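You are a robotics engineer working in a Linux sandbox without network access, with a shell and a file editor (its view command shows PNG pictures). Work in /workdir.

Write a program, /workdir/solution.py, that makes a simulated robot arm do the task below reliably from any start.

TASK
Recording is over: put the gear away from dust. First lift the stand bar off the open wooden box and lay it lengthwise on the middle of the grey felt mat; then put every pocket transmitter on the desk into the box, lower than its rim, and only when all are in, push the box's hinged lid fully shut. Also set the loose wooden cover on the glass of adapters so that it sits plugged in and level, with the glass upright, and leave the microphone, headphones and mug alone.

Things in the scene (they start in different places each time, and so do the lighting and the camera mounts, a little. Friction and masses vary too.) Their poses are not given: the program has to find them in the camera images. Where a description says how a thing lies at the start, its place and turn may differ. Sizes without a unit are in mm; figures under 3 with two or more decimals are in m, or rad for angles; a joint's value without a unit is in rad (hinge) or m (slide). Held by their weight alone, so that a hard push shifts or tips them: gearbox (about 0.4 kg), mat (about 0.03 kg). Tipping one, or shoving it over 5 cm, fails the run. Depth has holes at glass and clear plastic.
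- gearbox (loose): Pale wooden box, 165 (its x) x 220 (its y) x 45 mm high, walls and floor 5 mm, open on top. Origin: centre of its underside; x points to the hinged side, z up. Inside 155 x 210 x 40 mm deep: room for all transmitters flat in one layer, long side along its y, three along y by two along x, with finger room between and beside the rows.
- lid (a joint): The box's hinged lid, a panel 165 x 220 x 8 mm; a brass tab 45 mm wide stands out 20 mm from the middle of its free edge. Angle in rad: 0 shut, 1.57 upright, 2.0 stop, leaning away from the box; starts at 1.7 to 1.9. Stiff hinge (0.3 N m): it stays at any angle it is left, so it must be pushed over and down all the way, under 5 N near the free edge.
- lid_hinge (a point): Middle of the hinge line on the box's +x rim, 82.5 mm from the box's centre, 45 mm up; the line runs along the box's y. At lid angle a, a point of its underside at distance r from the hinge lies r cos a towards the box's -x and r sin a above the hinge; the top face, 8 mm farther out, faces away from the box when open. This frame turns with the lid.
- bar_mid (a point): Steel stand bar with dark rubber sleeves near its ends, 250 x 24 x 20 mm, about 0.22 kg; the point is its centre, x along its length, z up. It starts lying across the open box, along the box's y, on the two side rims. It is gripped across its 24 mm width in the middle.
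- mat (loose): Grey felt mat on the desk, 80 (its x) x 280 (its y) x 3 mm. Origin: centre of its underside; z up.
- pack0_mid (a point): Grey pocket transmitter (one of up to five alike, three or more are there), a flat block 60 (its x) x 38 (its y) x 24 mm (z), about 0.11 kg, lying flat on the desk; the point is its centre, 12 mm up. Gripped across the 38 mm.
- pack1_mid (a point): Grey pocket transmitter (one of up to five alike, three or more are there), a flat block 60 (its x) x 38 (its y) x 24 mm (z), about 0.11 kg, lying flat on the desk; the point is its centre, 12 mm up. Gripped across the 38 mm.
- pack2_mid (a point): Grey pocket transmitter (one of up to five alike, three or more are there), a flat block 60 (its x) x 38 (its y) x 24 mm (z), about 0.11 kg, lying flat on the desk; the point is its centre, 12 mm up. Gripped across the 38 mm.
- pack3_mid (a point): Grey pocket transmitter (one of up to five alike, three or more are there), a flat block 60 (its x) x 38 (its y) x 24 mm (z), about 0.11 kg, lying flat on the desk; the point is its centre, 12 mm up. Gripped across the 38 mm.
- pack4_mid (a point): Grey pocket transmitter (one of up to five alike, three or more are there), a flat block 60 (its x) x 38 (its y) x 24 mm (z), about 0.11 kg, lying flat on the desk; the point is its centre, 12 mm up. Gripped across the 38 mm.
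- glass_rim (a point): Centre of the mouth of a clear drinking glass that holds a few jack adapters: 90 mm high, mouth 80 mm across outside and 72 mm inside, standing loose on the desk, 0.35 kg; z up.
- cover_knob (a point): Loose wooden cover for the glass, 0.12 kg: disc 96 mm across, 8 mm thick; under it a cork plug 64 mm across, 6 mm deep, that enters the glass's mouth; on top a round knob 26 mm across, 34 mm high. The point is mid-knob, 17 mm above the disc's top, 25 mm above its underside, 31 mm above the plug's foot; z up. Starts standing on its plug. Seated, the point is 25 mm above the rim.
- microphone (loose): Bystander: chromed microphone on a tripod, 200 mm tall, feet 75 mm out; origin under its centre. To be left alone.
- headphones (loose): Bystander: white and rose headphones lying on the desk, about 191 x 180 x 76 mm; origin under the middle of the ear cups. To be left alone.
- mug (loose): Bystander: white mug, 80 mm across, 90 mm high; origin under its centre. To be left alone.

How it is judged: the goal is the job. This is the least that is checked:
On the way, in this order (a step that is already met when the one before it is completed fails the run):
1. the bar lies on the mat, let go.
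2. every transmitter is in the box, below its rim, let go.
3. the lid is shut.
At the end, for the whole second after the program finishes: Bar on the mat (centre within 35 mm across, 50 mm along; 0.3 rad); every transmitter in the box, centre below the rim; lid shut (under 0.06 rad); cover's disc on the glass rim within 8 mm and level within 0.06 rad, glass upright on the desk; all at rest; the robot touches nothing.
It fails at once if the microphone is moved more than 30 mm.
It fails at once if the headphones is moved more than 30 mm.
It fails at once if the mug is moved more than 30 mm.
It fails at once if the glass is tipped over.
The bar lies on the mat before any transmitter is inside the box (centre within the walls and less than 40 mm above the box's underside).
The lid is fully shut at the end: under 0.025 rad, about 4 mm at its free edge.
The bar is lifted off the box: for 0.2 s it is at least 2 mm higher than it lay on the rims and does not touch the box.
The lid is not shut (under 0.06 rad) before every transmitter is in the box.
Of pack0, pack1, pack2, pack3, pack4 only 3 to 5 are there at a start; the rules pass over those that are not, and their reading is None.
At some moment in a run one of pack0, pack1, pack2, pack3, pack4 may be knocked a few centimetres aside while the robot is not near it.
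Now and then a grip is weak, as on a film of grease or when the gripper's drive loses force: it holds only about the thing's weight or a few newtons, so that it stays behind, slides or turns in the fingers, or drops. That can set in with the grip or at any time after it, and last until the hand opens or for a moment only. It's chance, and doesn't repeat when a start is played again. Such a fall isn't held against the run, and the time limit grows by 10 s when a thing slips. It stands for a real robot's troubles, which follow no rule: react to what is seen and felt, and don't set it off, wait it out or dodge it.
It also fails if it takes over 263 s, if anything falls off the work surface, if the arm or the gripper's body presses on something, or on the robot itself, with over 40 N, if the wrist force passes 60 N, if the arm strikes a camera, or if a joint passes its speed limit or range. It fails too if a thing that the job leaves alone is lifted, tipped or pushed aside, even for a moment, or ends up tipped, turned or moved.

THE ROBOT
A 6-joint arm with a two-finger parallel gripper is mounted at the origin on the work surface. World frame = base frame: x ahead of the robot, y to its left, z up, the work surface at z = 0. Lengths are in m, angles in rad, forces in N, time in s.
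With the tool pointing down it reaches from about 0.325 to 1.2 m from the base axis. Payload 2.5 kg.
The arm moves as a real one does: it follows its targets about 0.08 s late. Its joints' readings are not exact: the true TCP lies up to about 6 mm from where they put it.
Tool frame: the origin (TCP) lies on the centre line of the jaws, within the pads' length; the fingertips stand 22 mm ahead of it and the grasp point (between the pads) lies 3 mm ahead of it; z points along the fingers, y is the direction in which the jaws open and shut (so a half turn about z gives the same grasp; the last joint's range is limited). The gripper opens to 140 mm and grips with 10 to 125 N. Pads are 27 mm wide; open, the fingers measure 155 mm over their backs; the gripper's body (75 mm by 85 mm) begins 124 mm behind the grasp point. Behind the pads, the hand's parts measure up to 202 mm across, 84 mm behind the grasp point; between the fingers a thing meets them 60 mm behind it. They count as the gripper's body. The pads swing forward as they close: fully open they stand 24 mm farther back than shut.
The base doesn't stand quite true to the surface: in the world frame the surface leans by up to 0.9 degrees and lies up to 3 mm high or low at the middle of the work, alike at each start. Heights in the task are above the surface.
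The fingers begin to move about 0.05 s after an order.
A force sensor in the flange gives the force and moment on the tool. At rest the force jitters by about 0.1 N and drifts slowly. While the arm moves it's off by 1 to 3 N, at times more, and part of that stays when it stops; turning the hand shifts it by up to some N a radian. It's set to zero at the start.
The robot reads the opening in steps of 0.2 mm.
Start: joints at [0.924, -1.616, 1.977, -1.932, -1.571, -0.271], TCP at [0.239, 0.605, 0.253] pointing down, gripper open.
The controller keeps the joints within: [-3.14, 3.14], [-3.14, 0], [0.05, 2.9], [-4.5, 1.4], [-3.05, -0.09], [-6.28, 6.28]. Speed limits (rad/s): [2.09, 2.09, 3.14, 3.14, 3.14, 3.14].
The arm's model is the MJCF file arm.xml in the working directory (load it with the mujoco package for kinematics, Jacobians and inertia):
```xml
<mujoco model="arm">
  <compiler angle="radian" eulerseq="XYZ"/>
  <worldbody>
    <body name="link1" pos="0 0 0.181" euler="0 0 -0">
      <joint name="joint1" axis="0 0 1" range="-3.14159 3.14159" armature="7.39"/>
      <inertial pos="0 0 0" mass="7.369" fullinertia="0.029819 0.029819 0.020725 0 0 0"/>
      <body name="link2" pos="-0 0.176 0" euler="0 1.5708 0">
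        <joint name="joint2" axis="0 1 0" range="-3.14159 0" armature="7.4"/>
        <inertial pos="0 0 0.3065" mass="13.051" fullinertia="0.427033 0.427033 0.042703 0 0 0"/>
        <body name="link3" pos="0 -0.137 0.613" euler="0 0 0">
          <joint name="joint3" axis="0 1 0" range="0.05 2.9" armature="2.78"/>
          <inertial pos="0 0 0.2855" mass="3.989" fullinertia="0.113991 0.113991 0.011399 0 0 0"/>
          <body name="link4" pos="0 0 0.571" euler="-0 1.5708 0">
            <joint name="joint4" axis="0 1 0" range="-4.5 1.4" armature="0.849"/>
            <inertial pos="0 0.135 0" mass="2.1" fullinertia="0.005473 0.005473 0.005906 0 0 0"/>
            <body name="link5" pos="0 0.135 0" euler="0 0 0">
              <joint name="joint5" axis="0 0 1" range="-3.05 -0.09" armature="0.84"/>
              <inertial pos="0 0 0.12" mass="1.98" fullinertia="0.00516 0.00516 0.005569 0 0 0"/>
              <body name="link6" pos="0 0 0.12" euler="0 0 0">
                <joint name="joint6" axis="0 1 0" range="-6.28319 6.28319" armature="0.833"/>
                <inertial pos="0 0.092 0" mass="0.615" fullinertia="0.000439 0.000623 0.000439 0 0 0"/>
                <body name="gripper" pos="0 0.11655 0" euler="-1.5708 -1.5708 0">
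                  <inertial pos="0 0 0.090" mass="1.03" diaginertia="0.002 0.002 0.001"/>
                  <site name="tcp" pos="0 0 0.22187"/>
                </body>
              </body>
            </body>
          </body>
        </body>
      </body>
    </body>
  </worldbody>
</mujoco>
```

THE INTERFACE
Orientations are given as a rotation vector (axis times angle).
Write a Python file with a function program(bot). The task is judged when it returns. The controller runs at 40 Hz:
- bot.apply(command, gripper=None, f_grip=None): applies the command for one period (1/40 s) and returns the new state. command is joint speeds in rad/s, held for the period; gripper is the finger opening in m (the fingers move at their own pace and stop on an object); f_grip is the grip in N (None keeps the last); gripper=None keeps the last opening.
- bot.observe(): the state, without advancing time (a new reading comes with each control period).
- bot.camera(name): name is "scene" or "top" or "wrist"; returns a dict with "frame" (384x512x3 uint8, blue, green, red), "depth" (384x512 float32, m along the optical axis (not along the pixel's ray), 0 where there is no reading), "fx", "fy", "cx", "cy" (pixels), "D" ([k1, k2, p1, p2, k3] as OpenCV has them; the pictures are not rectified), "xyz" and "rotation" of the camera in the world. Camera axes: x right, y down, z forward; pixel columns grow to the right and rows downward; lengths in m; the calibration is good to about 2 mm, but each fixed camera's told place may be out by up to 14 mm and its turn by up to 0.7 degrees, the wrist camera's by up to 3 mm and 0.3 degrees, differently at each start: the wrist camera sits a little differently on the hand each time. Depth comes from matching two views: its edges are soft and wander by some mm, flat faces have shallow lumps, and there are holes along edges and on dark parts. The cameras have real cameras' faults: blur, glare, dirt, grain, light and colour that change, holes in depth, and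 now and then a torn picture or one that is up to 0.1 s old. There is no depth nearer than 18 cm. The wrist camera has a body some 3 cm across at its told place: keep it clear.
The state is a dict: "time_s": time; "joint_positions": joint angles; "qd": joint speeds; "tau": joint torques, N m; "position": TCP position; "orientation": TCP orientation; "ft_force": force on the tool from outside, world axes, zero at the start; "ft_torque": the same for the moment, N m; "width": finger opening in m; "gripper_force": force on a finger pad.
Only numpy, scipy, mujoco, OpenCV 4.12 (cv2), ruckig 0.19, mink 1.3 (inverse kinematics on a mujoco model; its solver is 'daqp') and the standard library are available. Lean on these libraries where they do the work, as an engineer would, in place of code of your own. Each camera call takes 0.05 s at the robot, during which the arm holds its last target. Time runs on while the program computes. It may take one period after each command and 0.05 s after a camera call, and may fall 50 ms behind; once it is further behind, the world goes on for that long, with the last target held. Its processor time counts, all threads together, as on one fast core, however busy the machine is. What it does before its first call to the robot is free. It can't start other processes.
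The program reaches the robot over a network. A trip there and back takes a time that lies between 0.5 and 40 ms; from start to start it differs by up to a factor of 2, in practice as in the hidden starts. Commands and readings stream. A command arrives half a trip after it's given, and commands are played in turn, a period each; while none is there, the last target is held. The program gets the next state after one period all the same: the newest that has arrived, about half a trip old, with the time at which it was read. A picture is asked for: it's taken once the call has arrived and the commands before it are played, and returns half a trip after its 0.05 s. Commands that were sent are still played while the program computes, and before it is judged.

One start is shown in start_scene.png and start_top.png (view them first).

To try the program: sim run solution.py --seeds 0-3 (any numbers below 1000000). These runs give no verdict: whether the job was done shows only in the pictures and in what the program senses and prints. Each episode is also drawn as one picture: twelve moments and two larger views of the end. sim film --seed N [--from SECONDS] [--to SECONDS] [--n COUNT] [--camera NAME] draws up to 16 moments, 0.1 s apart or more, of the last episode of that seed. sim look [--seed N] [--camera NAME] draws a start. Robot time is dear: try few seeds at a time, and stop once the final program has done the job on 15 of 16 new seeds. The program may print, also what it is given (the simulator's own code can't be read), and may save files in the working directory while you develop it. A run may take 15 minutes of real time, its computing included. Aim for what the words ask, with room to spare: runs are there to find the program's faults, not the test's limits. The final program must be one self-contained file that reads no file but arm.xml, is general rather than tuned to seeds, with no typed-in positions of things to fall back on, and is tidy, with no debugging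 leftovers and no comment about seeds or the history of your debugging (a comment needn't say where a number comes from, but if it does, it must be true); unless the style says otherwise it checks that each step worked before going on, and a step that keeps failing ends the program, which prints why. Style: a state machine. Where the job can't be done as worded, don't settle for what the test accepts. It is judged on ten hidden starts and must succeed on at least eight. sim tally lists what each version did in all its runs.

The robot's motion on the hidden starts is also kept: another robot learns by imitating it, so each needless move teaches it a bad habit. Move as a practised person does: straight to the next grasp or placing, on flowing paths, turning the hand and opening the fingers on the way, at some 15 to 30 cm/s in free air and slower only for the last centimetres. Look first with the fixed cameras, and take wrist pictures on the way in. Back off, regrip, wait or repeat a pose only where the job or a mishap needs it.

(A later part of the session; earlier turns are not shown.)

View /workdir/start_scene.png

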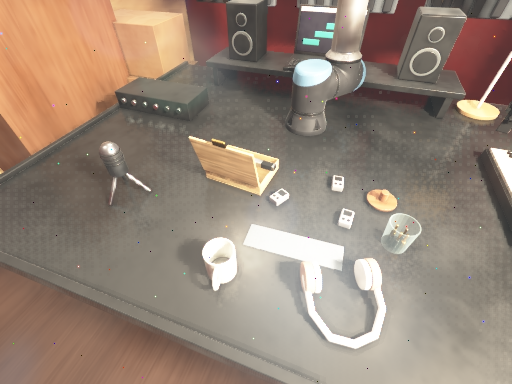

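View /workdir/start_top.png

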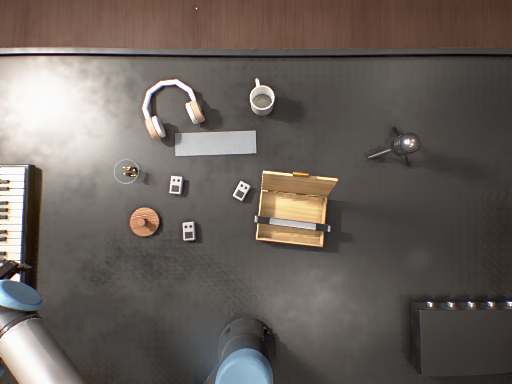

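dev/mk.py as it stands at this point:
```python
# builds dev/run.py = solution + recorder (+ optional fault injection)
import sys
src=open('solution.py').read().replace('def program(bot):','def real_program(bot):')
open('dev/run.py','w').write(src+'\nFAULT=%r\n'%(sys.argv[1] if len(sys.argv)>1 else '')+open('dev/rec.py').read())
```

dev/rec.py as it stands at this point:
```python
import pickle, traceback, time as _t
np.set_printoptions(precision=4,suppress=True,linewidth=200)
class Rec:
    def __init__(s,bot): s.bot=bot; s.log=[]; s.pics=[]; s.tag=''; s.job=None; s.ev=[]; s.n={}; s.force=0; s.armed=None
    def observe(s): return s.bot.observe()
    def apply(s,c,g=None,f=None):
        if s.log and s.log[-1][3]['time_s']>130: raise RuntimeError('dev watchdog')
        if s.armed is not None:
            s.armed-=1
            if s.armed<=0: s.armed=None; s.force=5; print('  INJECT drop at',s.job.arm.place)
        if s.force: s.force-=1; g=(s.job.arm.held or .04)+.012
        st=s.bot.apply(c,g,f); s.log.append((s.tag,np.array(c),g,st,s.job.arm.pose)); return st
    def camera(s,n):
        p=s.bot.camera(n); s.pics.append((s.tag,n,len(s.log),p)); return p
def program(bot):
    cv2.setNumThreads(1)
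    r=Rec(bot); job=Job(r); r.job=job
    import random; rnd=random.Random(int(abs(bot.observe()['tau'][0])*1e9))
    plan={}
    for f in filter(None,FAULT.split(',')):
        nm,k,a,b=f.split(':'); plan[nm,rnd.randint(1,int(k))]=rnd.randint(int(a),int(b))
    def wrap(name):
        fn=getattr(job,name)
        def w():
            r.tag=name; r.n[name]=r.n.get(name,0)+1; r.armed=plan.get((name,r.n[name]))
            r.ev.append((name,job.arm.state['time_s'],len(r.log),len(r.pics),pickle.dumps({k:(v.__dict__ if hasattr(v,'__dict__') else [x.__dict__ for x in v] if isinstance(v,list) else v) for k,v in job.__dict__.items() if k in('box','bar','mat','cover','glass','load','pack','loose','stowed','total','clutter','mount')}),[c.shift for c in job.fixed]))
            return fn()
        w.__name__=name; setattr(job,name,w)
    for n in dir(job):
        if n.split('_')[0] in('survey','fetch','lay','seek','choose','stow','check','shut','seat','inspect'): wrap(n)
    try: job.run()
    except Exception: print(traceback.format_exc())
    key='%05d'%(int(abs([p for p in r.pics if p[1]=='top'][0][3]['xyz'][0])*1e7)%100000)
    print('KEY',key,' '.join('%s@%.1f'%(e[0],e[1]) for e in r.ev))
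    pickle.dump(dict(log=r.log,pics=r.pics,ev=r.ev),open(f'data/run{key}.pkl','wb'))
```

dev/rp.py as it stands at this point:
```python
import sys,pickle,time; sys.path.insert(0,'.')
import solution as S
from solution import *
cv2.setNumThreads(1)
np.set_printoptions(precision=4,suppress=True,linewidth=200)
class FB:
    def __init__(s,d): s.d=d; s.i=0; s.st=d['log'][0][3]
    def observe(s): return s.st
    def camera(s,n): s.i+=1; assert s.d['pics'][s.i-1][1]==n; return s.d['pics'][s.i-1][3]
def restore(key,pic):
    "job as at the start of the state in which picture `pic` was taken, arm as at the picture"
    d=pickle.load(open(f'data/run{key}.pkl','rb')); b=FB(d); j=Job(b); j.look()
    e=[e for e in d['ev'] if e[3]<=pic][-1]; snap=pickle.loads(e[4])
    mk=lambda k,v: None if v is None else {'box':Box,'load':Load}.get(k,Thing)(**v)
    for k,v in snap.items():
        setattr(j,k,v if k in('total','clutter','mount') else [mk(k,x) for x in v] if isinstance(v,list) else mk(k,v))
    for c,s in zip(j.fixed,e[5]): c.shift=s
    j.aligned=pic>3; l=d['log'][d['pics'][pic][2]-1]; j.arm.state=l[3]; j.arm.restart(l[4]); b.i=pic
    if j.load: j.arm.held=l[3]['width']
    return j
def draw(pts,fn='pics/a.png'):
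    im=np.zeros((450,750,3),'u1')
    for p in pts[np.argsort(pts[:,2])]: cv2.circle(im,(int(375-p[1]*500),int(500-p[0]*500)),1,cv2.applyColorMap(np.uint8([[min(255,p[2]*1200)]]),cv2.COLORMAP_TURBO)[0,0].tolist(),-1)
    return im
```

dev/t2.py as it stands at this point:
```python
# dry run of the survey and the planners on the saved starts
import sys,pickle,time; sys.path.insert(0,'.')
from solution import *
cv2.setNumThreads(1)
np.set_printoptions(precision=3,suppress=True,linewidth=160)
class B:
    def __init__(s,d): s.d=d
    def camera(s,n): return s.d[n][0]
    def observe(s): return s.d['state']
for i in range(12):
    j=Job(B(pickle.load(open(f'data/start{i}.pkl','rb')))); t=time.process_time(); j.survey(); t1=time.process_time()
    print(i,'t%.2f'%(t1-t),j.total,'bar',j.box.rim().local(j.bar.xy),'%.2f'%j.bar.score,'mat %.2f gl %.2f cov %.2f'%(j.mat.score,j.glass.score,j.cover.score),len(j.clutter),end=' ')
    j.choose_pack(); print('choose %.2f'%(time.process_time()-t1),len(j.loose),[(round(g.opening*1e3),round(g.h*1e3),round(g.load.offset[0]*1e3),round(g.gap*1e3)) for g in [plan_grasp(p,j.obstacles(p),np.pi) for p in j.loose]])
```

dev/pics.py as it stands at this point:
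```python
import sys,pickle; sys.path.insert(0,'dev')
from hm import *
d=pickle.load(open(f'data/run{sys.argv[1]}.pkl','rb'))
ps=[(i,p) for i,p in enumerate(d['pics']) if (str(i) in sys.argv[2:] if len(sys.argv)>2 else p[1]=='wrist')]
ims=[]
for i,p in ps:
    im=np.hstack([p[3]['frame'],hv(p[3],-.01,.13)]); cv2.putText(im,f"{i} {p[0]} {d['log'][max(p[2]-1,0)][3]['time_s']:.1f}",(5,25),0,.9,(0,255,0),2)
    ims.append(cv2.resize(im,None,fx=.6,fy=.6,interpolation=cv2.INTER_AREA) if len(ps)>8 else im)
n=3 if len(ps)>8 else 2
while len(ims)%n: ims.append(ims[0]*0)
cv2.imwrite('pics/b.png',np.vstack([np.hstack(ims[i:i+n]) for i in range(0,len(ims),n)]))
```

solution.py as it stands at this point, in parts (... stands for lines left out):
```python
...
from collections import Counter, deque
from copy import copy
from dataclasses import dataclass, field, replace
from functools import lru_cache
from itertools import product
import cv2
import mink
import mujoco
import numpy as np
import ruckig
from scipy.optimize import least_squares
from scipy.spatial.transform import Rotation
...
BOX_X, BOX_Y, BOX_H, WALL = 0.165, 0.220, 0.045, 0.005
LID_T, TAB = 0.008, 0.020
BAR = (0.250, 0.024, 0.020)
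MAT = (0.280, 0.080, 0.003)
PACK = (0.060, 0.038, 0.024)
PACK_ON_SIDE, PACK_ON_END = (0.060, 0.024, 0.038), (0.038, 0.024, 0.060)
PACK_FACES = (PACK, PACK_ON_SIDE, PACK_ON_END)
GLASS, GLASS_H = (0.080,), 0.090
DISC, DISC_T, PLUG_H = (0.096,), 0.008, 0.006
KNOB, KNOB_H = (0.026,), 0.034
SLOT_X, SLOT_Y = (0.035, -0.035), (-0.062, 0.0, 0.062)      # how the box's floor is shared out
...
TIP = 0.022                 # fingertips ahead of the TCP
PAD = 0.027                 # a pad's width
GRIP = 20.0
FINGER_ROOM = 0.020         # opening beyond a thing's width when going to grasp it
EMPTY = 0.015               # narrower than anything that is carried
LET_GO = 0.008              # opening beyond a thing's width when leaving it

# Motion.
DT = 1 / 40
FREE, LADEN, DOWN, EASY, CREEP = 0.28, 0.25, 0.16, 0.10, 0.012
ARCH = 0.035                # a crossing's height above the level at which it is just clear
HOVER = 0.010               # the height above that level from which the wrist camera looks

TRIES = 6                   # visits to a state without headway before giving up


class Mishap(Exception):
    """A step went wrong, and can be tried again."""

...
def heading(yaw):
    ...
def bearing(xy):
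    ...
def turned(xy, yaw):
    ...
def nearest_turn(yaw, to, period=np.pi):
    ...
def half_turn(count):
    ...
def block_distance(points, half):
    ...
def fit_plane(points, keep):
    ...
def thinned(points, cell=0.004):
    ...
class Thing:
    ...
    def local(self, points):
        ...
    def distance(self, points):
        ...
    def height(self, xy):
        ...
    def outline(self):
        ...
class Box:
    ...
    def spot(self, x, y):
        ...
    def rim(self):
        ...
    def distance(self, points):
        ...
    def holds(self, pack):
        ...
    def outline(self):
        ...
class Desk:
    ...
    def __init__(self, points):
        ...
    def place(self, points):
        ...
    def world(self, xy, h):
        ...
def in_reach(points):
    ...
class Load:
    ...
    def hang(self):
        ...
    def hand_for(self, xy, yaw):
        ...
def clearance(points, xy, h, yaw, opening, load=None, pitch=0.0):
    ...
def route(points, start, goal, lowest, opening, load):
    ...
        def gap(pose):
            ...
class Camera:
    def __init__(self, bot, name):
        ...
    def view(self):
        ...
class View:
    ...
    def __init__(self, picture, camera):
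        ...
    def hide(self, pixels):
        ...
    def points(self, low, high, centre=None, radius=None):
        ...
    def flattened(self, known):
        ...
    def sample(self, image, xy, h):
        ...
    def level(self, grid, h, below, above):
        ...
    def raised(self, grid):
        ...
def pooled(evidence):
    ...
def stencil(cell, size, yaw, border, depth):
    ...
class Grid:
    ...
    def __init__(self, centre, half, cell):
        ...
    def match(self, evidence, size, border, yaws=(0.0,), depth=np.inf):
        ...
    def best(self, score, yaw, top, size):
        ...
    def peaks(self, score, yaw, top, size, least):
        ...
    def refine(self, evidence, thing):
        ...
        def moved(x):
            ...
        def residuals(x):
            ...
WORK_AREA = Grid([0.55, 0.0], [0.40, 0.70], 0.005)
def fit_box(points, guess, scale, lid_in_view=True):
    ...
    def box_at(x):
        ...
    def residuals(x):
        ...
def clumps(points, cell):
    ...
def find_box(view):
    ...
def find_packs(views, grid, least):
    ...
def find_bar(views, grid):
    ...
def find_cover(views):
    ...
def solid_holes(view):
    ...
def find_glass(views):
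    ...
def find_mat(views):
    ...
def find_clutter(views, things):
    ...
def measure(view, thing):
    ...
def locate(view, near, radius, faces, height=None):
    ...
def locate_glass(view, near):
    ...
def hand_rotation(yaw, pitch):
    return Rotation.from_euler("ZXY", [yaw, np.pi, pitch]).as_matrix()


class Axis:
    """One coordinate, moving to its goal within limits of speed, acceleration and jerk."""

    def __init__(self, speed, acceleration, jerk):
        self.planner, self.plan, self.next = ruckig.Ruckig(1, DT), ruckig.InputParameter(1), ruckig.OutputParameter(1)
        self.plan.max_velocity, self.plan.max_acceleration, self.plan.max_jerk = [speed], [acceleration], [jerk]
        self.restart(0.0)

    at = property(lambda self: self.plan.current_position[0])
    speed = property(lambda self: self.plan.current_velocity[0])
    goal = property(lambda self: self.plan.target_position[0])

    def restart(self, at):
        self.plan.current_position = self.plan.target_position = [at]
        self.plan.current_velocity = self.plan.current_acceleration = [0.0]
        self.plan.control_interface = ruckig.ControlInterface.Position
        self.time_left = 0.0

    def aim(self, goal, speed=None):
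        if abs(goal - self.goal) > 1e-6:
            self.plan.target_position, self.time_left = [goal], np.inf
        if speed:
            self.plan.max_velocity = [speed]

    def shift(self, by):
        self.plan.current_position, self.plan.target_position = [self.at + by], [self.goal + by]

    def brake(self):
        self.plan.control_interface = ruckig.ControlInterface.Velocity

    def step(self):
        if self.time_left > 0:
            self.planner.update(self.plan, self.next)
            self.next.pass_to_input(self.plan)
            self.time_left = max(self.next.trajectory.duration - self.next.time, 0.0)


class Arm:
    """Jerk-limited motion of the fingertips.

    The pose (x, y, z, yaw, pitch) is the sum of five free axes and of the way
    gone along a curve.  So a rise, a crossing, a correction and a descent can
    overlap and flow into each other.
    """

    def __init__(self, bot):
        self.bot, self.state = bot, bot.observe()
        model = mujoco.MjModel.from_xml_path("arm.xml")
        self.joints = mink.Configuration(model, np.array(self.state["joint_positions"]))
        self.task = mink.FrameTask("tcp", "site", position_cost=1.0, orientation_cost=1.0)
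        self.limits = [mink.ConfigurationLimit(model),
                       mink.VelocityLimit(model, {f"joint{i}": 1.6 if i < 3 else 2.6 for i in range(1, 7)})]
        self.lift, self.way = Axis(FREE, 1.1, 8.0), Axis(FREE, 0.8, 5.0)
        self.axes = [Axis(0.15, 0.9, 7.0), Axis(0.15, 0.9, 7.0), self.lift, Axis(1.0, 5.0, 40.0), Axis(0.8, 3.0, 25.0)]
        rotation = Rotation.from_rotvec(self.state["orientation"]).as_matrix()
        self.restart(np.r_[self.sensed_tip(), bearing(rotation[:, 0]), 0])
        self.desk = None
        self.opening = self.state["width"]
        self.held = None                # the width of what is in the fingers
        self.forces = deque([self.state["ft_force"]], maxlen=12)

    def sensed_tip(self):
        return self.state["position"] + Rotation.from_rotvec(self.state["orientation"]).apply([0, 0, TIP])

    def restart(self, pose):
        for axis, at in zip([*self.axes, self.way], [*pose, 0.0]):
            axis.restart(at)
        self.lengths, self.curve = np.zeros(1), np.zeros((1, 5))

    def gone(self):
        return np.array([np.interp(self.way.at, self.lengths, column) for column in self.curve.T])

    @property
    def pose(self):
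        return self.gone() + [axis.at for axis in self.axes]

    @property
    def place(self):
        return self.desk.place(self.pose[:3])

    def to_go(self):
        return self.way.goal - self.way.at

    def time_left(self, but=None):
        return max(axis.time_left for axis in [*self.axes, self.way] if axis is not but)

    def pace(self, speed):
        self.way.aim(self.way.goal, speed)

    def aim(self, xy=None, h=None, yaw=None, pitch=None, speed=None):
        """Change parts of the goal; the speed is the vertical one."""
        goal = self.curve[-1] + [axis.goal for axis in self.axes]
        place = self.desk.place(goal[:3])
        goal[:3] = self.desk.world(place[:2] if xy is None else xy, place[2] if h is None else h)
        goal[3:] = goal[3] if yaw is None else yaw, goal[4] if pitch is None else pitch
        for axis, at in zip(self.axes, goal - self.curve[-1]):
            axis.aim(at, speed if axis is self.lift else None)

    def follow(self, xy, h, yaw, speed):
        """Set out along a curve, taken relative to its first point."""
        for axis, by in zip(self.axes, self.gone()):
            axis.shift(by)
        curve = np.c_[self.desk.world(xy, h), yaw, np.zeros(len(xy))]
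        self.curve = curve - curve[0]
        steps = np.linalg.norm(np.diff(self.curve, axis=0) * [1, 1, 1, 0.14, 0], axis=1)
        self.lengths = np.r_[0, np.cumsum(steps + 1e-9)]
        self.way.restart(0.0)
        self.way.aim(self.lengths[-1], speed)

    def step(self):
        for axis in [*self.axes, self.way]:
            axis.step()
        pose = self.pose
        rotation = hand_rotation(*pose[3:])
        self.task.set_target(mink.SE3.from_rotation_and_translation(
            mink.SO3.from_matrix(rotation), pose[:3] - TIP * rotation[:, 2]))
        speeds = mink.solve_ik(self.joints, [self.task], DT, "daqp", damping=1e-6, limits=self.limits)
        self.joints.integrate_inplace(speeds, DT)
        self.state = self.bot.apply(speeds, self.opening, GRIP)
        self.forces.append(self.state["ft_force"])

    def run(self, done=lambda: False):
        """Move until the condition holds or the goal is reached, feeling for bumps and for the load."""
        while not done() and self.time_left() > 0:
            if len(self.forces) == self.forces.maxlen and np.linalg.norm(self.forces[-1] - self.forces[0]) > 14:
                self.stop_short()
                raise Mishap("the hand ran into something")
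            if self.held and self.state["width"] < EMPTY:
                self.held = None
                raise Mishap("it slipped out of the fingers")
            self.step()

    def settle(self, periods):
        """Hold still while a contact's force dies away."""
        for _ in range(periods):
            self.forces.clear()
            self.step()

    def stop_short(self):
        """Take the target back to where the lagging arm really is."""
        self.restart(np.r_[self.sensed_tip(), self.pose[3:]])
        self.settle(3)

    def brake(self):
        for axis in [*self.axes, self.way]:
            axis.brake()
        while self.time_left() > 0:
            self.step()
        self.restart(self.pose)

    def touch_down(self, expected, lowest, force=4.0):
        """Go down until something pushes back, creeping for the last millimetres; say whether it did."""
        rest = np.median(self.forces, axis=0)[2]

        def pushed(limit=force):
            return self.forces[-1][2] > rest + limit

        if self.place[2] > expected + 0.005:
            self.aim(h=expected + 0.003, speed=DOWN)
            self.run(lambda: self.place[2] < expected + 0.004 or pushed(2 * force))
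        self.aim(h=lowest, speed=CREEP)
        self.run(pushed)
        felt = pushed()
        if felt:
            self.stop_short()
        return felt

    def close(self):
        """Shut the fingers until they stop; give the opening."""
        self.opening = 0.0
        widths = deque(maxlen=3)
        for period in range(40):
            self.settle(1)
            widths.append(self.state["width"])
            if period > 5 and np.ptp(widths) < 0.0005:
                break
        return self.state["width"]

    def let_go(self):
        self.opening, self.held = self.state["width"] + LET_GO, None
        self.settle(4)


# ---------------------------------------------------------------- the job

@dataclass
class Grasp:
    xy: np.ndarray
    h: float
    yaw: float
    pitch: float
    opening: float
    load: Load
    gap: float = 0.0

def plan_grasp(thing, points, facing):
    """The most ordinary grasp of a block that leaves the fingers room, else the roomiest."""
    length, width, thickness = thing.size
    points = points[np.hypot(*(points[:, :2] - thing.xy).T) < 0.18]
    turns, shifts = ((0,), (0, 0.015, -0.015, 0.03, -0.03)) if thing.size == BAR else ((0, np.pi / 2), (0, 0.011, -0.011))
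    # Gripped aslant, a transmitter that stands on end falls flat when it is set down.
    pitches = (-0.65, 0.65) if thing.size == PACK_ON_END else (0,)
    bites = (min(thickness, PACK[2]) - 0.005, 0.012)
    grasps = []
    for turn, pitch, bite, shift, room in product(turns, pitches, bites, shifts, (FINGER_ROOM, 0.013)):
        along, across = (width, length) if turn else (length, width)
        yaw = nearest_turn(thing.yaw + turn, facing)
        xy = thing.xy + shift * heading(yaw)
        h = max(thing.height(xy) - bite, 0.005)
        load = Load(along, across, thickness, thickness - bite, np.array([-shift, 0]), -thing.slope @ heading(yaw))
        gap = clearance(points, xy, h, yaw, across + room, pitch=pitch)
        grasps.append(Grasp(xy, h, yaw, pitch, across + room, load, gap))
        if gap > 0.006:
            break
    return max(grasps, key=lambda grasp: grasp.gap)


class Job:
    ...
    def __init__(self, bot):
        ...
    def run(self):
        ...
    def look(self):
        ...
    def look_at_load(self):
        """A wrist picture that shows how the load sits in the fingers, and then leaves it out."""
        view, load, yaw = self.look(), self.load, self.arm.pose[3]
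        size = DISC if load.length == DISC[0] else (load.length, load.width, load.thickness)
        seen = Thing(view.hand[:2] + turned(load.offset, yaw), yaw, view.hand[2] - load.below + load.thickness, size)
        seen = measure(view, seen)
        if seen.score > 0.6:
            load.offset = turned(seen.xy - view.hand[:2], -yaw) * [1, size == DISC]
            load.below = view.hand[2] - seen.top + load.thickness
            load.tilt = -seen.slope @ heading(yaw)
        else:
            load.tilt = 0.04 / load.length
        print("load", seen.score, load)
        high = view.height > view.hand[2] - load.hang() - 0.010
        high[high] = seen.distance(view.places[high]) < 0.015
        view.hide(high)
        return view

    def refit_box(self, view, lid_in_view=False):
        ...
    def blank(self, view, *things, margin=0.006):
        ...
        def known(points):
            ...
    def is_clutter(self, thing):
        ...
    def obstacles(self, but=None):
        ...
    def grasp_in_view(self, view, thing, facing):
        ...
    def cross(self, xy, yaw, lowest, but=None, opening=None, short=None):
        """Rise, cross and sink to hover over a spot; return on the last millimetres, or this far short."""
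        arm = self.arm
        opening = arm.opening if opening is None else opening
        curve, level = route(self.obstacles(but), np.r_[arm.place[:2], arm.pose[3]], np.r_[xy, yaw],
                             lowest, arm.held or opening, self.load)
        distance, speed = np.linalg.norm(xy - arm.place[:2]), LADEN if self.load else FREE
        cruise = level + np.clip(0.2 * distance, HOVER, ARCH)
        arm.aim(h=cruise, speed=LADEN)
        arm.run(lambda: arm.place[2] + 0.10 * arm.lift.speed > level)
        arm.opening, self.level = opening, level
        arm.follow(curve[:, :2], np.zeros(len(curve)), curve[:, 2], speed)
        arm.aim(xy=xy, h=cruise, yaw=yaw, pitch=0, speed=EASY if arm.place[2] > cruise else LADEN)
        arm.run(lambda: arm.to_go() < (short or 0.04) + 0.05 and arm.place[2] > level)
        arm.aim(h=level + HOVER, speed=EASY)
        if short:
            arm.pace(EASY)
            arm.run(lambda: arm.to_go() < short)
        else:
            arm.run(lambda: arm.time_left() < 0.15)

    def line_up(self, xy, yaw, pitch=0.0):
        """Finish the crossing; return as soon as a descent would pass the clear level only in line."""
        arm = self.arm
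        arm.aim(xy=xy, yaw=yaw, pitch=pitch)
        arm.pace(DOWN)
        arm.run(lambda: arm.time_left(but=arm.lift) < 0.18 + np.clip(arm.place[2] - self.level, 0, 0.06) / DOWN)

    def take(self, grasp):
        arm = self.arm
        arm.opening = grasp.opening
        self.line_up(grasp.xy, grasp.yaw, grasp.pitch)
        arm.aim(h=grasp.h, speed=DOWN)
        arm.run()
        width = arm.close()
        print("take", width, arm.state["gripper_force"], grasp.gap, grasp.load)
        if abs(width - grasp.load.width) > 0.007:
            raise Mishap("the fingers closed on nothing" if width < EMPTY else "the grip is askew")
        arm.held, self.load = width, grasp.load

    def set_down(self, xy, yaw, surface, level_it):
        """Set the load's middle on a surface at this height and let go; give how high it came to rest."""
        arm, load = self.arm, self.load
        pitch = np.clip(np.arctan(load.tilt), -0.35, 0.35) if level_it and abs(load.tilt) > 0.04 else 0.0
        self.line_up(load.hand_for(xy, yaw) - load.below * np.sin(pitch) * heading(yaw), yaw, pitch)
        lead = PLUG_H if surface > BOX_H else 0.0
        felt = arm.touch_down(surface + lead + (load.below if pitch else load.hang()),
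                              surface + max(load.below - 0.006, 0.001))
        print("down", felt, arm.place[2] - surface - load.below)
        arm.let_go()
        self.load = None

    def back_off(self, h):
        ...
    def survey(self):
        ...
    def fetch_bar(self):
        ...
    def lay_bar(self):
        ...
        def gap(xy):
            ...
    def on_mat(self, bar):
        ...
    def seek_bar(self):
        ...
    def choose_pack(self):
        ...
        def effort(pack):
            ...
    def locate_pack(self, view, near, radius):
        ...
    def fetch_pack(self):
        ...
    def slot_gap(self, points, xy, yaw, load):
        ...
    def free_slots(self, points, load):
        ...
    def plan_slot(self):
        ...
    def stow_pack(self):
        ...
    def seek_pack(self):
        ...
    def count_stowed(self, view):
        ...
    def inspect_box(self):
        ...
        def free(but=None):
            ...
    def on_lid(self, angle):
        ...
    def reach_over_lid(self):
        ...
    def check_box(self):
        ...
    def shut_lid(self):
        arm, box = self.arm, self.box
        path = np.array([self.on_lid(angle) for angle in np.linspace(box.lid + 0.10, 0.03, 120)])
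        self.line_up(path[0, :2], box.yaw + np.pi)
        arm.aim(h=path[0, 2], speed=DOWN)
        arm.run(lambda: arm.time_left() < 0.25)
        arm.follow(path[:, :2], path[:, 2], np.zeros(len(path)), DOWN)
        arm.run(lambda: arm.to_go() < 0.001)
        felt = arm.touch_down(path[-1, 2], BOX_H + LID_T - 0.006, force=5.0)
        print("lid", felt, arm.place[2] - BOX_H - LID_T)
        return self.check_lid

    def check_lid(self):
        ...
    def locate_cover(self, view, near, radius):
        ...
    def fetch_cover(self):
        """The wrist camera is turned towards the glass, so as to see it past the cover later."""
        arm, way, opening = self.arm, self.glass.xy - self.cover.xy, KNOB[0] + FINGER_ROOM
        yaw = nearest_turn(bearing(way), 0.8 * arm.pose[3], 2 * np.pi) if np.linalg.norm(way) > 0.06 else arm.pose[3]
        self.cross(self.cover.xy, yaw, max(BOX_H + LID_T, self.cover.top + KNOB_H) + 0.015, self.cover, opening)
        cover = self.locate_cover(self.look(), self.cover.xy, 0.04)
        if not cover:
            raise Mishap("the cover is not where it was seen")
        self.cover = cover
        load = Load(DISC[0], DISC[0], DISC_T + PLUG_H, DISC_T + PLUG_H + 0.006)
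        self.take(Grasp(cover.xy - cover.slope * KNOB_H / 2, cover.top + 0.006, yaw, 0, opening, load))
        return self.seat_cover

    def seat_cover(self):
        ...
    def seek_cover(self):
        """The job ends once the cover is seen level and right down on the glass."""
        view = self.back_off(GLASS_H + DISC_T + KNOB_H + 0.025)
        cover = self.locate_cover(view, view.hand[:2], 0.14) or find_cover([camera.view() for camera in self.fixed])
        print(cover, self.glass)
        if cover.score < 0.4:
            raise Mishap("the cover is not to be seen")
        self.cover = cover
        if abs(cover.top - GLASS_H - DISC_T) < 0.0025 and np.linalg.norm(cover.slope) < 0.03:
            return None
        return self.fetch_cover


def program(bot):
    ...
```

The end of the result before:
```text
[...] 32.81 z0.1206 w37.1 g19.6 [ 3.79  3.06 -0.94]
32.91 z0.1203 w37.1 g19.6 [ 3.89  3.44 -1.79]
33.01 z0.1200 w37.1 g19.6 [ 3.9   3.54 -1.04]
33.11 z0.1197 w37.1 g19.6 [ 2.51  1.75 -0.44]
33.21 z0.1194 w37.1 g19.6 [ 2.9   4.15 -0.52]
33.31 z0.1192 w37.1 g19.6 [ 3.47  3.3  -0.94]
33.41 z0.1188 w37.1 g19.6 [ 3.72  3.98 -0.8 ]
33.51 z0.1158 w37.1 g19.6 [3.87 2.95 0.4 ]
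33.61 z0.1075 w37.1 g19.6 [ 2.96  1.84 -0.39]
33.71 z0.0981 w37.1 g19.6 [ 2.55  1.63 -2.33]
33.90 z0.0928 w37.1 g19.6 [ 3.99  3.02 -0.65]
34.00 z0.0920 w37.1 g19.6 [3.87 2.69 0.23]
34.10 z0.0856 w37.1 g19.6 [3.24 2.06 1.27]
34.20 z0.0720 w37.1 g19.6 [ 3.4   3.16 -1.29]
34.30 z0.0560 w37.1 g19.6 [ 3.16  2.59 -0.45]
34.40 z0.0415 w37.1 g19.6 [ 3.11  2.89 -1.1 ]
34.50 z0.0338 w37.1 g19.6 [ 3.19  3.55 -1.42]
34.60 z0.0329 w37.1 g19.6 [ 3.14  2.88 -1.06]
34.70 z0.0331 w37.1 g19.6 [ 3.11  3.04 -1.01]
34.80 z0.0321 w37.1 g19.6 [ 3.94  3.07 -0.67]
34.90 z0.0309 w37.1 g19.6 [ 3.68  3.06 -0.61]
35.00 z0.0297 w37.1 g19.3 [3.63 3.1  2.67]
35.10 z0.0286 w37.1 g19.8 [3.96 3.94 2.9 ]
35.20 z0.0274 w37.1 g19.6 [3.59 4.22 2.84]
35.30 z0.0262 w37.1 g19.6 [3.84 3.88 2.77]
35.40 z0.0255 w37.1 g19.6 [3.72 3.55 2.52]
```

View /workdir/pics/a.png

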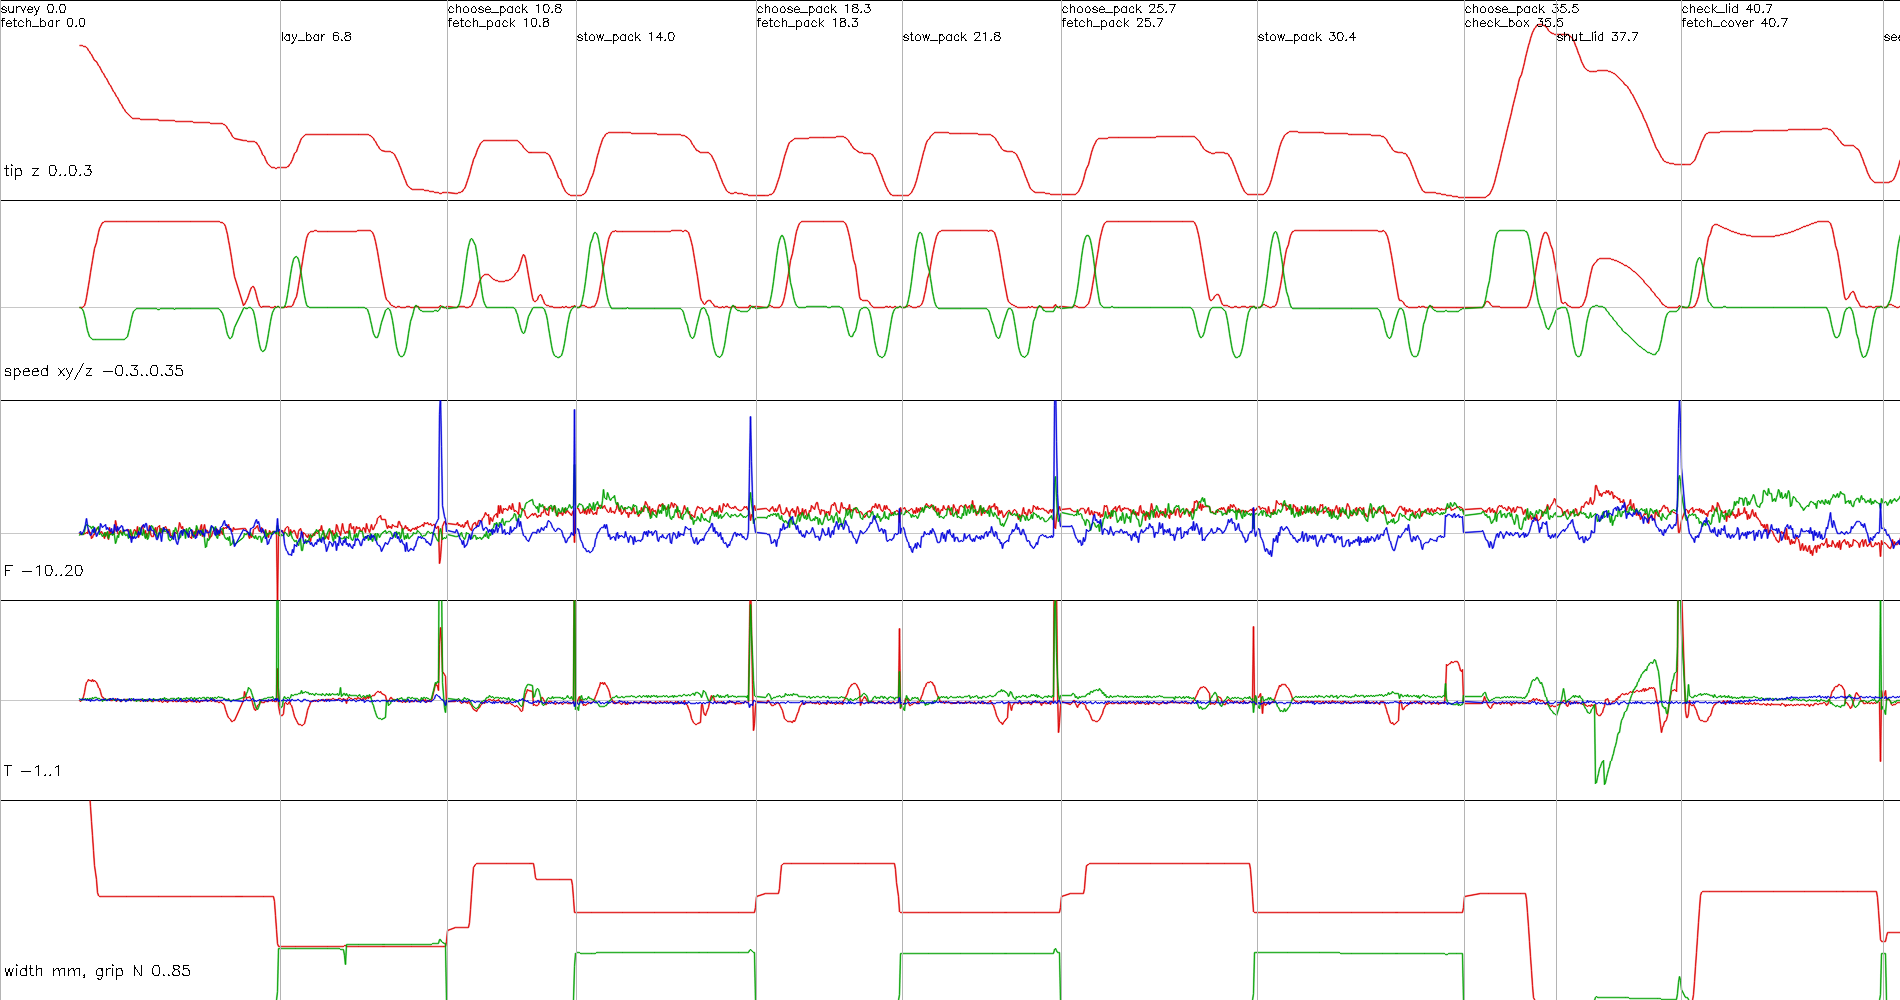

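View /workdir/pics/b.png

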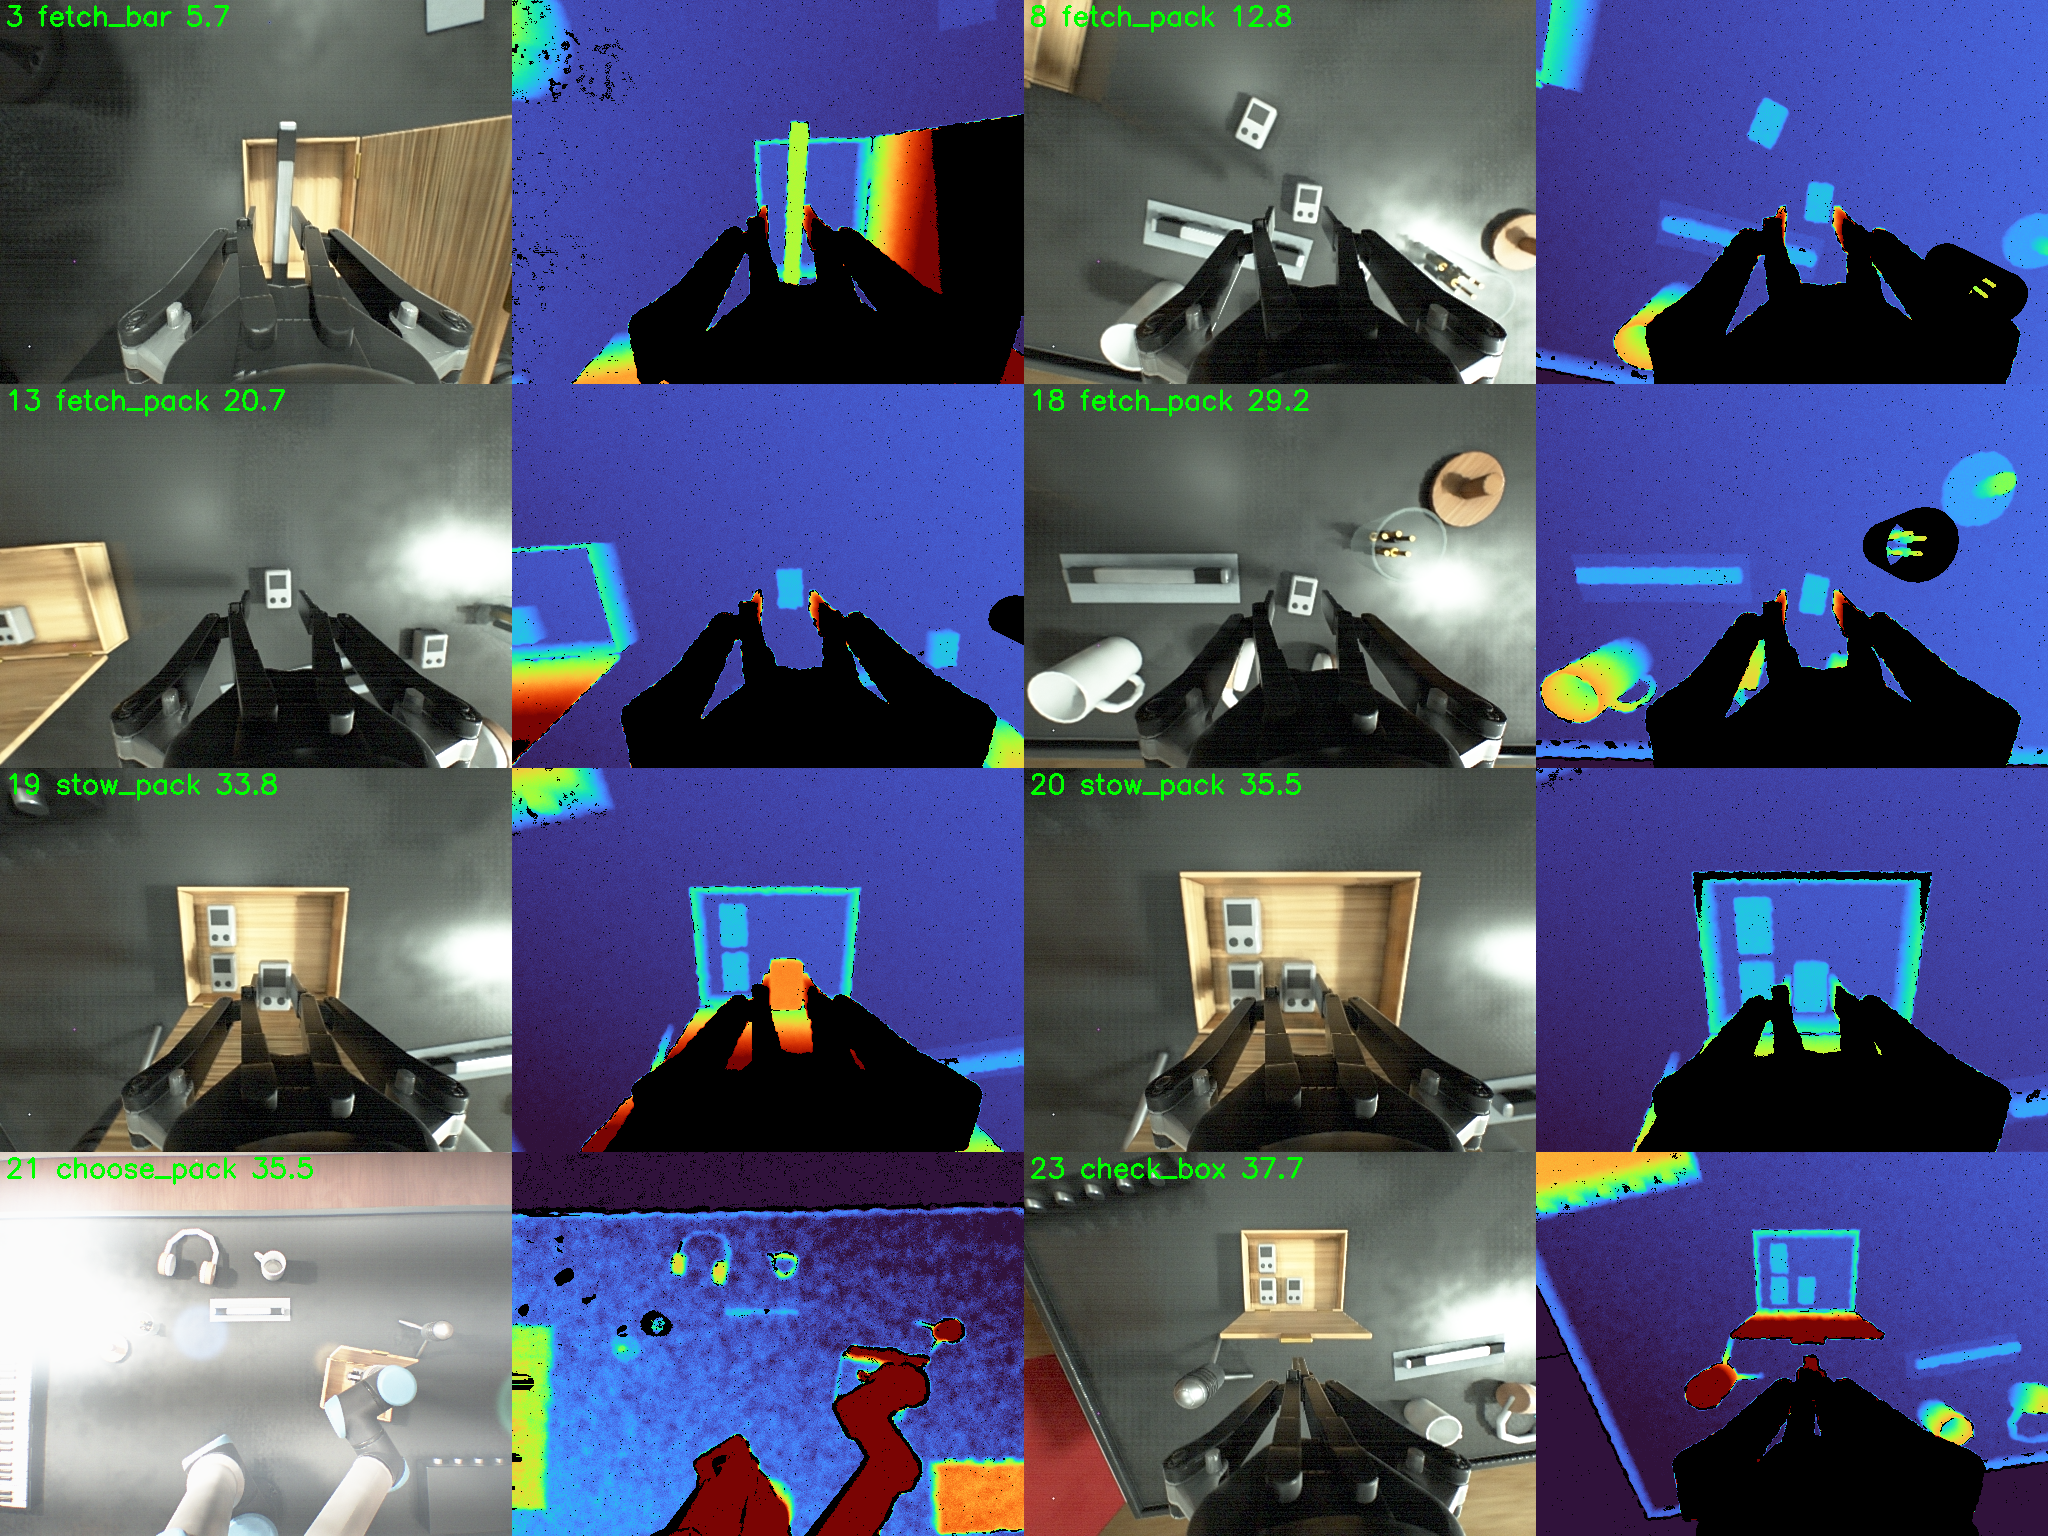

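```bash
cd /workdir; cat > /tmp/e.py <<'E'
exec(open('dev/ed.py').read())
rep('''    opening: float
    load: Load
    gap: float = 0.0
''','''    span: float             # the thing's width between the pads
    room: float
    load: Load
    gap: float = 0.0

    @property
    def opening(self):
        return self.span + self.room
''')
rep("Grasp(xy, h, yaw, pitch, across + room, load, gap)","Grasp(xy, h, yaw, pitch, across, room, load, gap)")
rep("abs(width - grasp.load.width)","abs(width - grasp.span)")
rep("yaw, 0, opening, load))","yaw, 0, KNOB[0], FINGER_ROOM, load))")
rep('''    def aim(self, goal, speed=None):
        if abs(goal - self.goal) > 1e-6:
            self.plan.target_position, self.time_left = [goal], np.inf
''','''    def aim(self, goal, speed=None, end_speed=0.0):
        if abs(goal - self.goal) > 1e-6:
            self.plan.target_position, self.plan.target_velocity, self.time_left = [goal], [end_speed], np.inf
''')
rep("self.plan.current_velocity = self.plan.current_acceleration = [0.0]","self.plan.current_velocity = self.plan.target_velocity = self.plan.current_acceleration = [0.0]")
rep('''        self.plan.control_interface = ruckig.ControlInterface.Velocity
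''','''        self.plan.control_interface, self.plan.target_velocity = ruckig.ControlInterface.Velocity, [0.0]
''')
rep('''pitch=None, speed=None):
        """Change parts of the goal; the speed is the vertical one."""''','''pitch=None, speed=None, end_speed=0.0):
        """Change parts of the goal; the speeds are the vertical ones."""''')
rep('''            axis.aim(at, speed if axis is self.lift else None)''','''            axis.aim(at, *((speed, end_speed) if axis is self.lift else ()))''')
rep('''            self.aim(h=expected + 0.003, speed=DOWN)
            self.run(lambda: self.place[2] < expected + 0.004 or pushed(2 * force))''','''            self.aim(h=expected + 0.003, speed=DOWN, end_speed=-CREEP)
            self.run(lambda: self.lift.time_left == 0 or pushed(2 * force))''')
rep("lowest, force=4.0)","lowest, force=5.0)")
rep("BOX_H + LID_T - 0.006, force=5.0)","BOX_H + LID_T - 0.009)")
between("        arm.run(lambda: arm.to_go() < (short or 0.04)","    def line_up",'''        if short:
            arm.run(lambda: arm.to_go() < short + 0.05)
            arm.pace(EASY)
            arm.run(lambda: arm.to_go() < short)
        else:
            arm.run(lambda: arm.way.time_left < 0.40 and arm.place[2] > level)
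            arm.aim(h=level, speed=EASY)
            arm.run(lambda: arm.time_left(but=arm.lift) < 0.13 and arm.place[2] < level + ARCH)

''')
rep('''HOVER = 0.010               # the height above that level from which the wrist camera looks
''','')
rep("np.clip(0.2 * distance, HOVER, ARCH)","np.clip(0.25 * distance, 0.005, ARCH)")
rep('"""Rise, cross and sink to hover over a spot; return','"""Rise, cross and start sinking over a spot; return')
rep('''print("take", width, arm.state["gripper_force"], grasp.gap, grasp.load)''','''print("take w%.1f g%.0f gap%.0f room%.0f" % (width * 1e3, arm.state["gripper_force"], grasp.gap * 1e3, grasp.room * 1e3), end="; ")''')
rep('''print("load", seen.score, load)''','''print("load s%.2f b%.1f t%.2f" % (seen.score, load.below * 1e3, load.tilt), load.offset * 1e3, end="; ")''')
rep('''print("down", felt, arm.place[2] - surface - load.below)''','''print("down", felt, "%.1f" % (1e3 * (arm.place[2] - surface - load.below)))''')
rep('''print("lid", felt, arm.place[2] - BOX_H - LID_T)''','''print("lid", felt, "%.1f" % (1e3 * (arm.place[2] - BOX_H - LID_T)), end="; ")''')
rep('''print(cover, self.glass)''','''print("cover s%.2f top%.1f" % (cover.score, cover.top * 1e3), cover.slope, (cover.xy - self.glass.xy) * 1e3)''')
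save()
r=open('dev/rec.py').read()
r=r.replace("    pickle.dump(dict(log","    r.pics=[(*p[:3],dict(p[3],frame=cv2.imencode('.jpg',p[3]['frame'])[1],depth=np.uint16(np.clip(p[3]['depth'],0,3.2)*2e4+.5))) for p in r.pics][:110]\n    pickle.dump(dict(log")
r=r.replace("' '.join('%s@%.1f'%(e[0],e[1]) for e in r.ev)","' '.join('%s@%.0f'%(e[0],e[1]) for e in r.ev if e[0]!='choose_pack')").replace('precision=4','precision=3')
open('dev/rec.py','w').write(r)
open('dev/ld.py','w').write('''import pickle,cv2,numpy as np
def load(key):
    d=pickle.load(open(f'data/run{key}.pkl','rb'))
    for p in d['pics']:
        c=p[3]
        if c['depth'].dtype==np.uint16: c['frame']=cv2.imdecode(c['frame'],1); c['depth']=np.float32(c['depth']/2e4)
    return d
''')
for f,x,y in [('dev/pics.py',"pickle.load(open(f'data/run{sys.argv[1]}.pkl','rb'))","__import__('ld').load(sys.argv[1])"),('dev/rp.py',"pickle.load(open(f'data/run{key}.pkl','rb'))","__import__('ld').load(key)")]:
    t=open(f).read(); open(f,'w').write(t.replace(x,y))
E
python /tmp/e.py; wc -l solution.py; grep -c "^def \|^class " solution.py; grep "^def \|^class " solution.py | sort | uniq -d; rm data/run94131.pkl; python dev/mk.py; sim run dev/run.py --seeds 1,3,6,7
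```

```text
1248 solution.py
41
seed 1: stopped at 33.89 s: the arm or the gripper's body pressed on something with over 40 N (gripper body on lid_c1) (33.89 s, 1.39 s of it while the program computed)
  peaks (forces smoothed over 0.04 s; joint_speed as a share of its limit): {'wrist_N': 44.11, 'joint_speed': 0.62}
  printed:
    take w22.8 g20 gap57 room20; load s1.00 b5.0 t-0.00 [-1.298  0.   ]; down True 0.2
    take w37.1 g20 gap30 room20; load s1.00 b4.8 t0.00 [0.512 0.   ]; down True 0.7
    take w37.1 g20 gap22 room20; load s1.00 b5.0 t-0.01 [0.936 0.   ]; down True 0.5
    take w59.0 g21 gap31 room20; load s0.98 b5.0 t0.01 [1.362 0.   ]; down True 0.6
seed 3: stopped at 34.37 s: the arm or the gripper's body pressed on something with over 40 N (gripper body on lid_c1) (34.37 s, 1.21 s of it while the program computed)
  peaks (forces smoothed over 0.04 s; joint_speed as a share of its limit): {'wrist_N': 44.42, 'joint_speed': 0.6}
  printed:
    take w22.8 g21 gap56 room20; load s1.00 b4.8 t0.00 [-1.67  0.  ]; down True 0.3
    take w37.1 g20 gap36 room20; load s0.99 b4.8 t0.00 [1.234 0.   ]; down True 0.8
    take w37.0 g20 gap25 room20; load s0.99 b4.9 t-0.00 [-0.114  0.   ]; down False -3.9
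    take w59.3 g20 gap24 room20; load s1.00 b4.9 t0.01 [ 0.7 -0. ]; down True 0.9
seed 6: ran (62.78 s, 1.65 s of it while the program computed)
  peaks (forces smoothed over 0.04 s; joint_speed as a share of its limit): {'wrist_N': 16.17, 'joint_speed': 0.58}
  printed:
    take w22.8 g21 gap33 room20; 6.1 s, lay_bar: it slipped out of the fingers
    take w22.8 g21 gap27 room20; load s0.99 b5.2 t0.00 [ 0.094 -0.   ]; down True -0.3
    take w37.1 g20 gap36 room20; load s1.00 b5.3 t-0.01 [0.417 0.   ]; down True -0.1
    take w37.0 g21 gap47 room20; load s1.00 b5.4 t-0.01 [ 0.339 -0.   ]; down True -0.1
    take w37.0 g21 gap45 room20; load s1.00 b5.3 t-0.00 [1.084 0.   ]; down True 0.0
    take w37.0 g20 gap32 room20; load s1.00 b5.2 t0.01 [ 1.057 -0.   ]; down True 0.1
    take w37.0 g20 gap15 room20; load s0.99 b5.3 t-0.00 [0.423 0.   ]; down True 0.0
    lid True -3.5; lid angle 0.0028553599553218564
    take w24.7 g20 gap0 room20; load s0.99 b20.2 t-0.00 [-0.996 -0.764]; down True -0.7
    cover s0.94 top98.0 [-0.003 -0.001] [ 0.469 -0.763]
    Done: bar on the mat, 5 transmitters in the box, lid shut, cover on the glass.
    KEY 94131 survey@0 fetch_bar@0 lay_bar@6 seek_bar@7 fetch_bar@7 lay_bar@9 fetch_pack@12 stow_pack@16 fetch_pack@20 stow_pack@23 fetch_pack@26 stow_pack@29 fetch_pack@32 stow_pack@36 fetch_pack@40 stow_pack@44 check_box@47 shut_lid@50 check_lid@53 fetch_cover@53 seat_cover@58 seek_cover@61
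seed 7: stopped at 34.79 s: the force at the wrist passed 60 N (34.79 s, 0.97 s of it while the program computed)
  peaks (forces smoothed over 0.04 s; joint_speed as a share of its limit): {'wrist_N': 63.42, 'joint_speed': 0.6}
  printed:
    take w22.8 g21 gap47 room20; load s0.99 b5.5 t0.00 [0.318 0.   ]; down True -0.6
    take w37.0 g21 gap6 room13; load s0.99 b5.4 t-0.00 [1.593 0.   ]; down True -0.1
    take w37.0 g20 gap40 room20; load s0.97 b5.6 t0.00 [1.606 0.   ]; down False -4.6
    take w37.0 g20 gap45 room20; load s0.98 b5.5 t0.01 [0.909 0.   ]; down True -0.2
    take w37.0 g20 gap18 room20; load s0.99 b5.4 t0.00 [1.11 0.  ]; 
seed 1 drawn, picture: /workdir/pics/film_23_1.png
seed 3 drawn, picture: /workdir/pics/film_23_3.png
seed 6 drawn, picture: /workdir/pics/film_23_6.png
seed 7 drawn, picture: /workdir/pics/film_23_7.png
4 run
```

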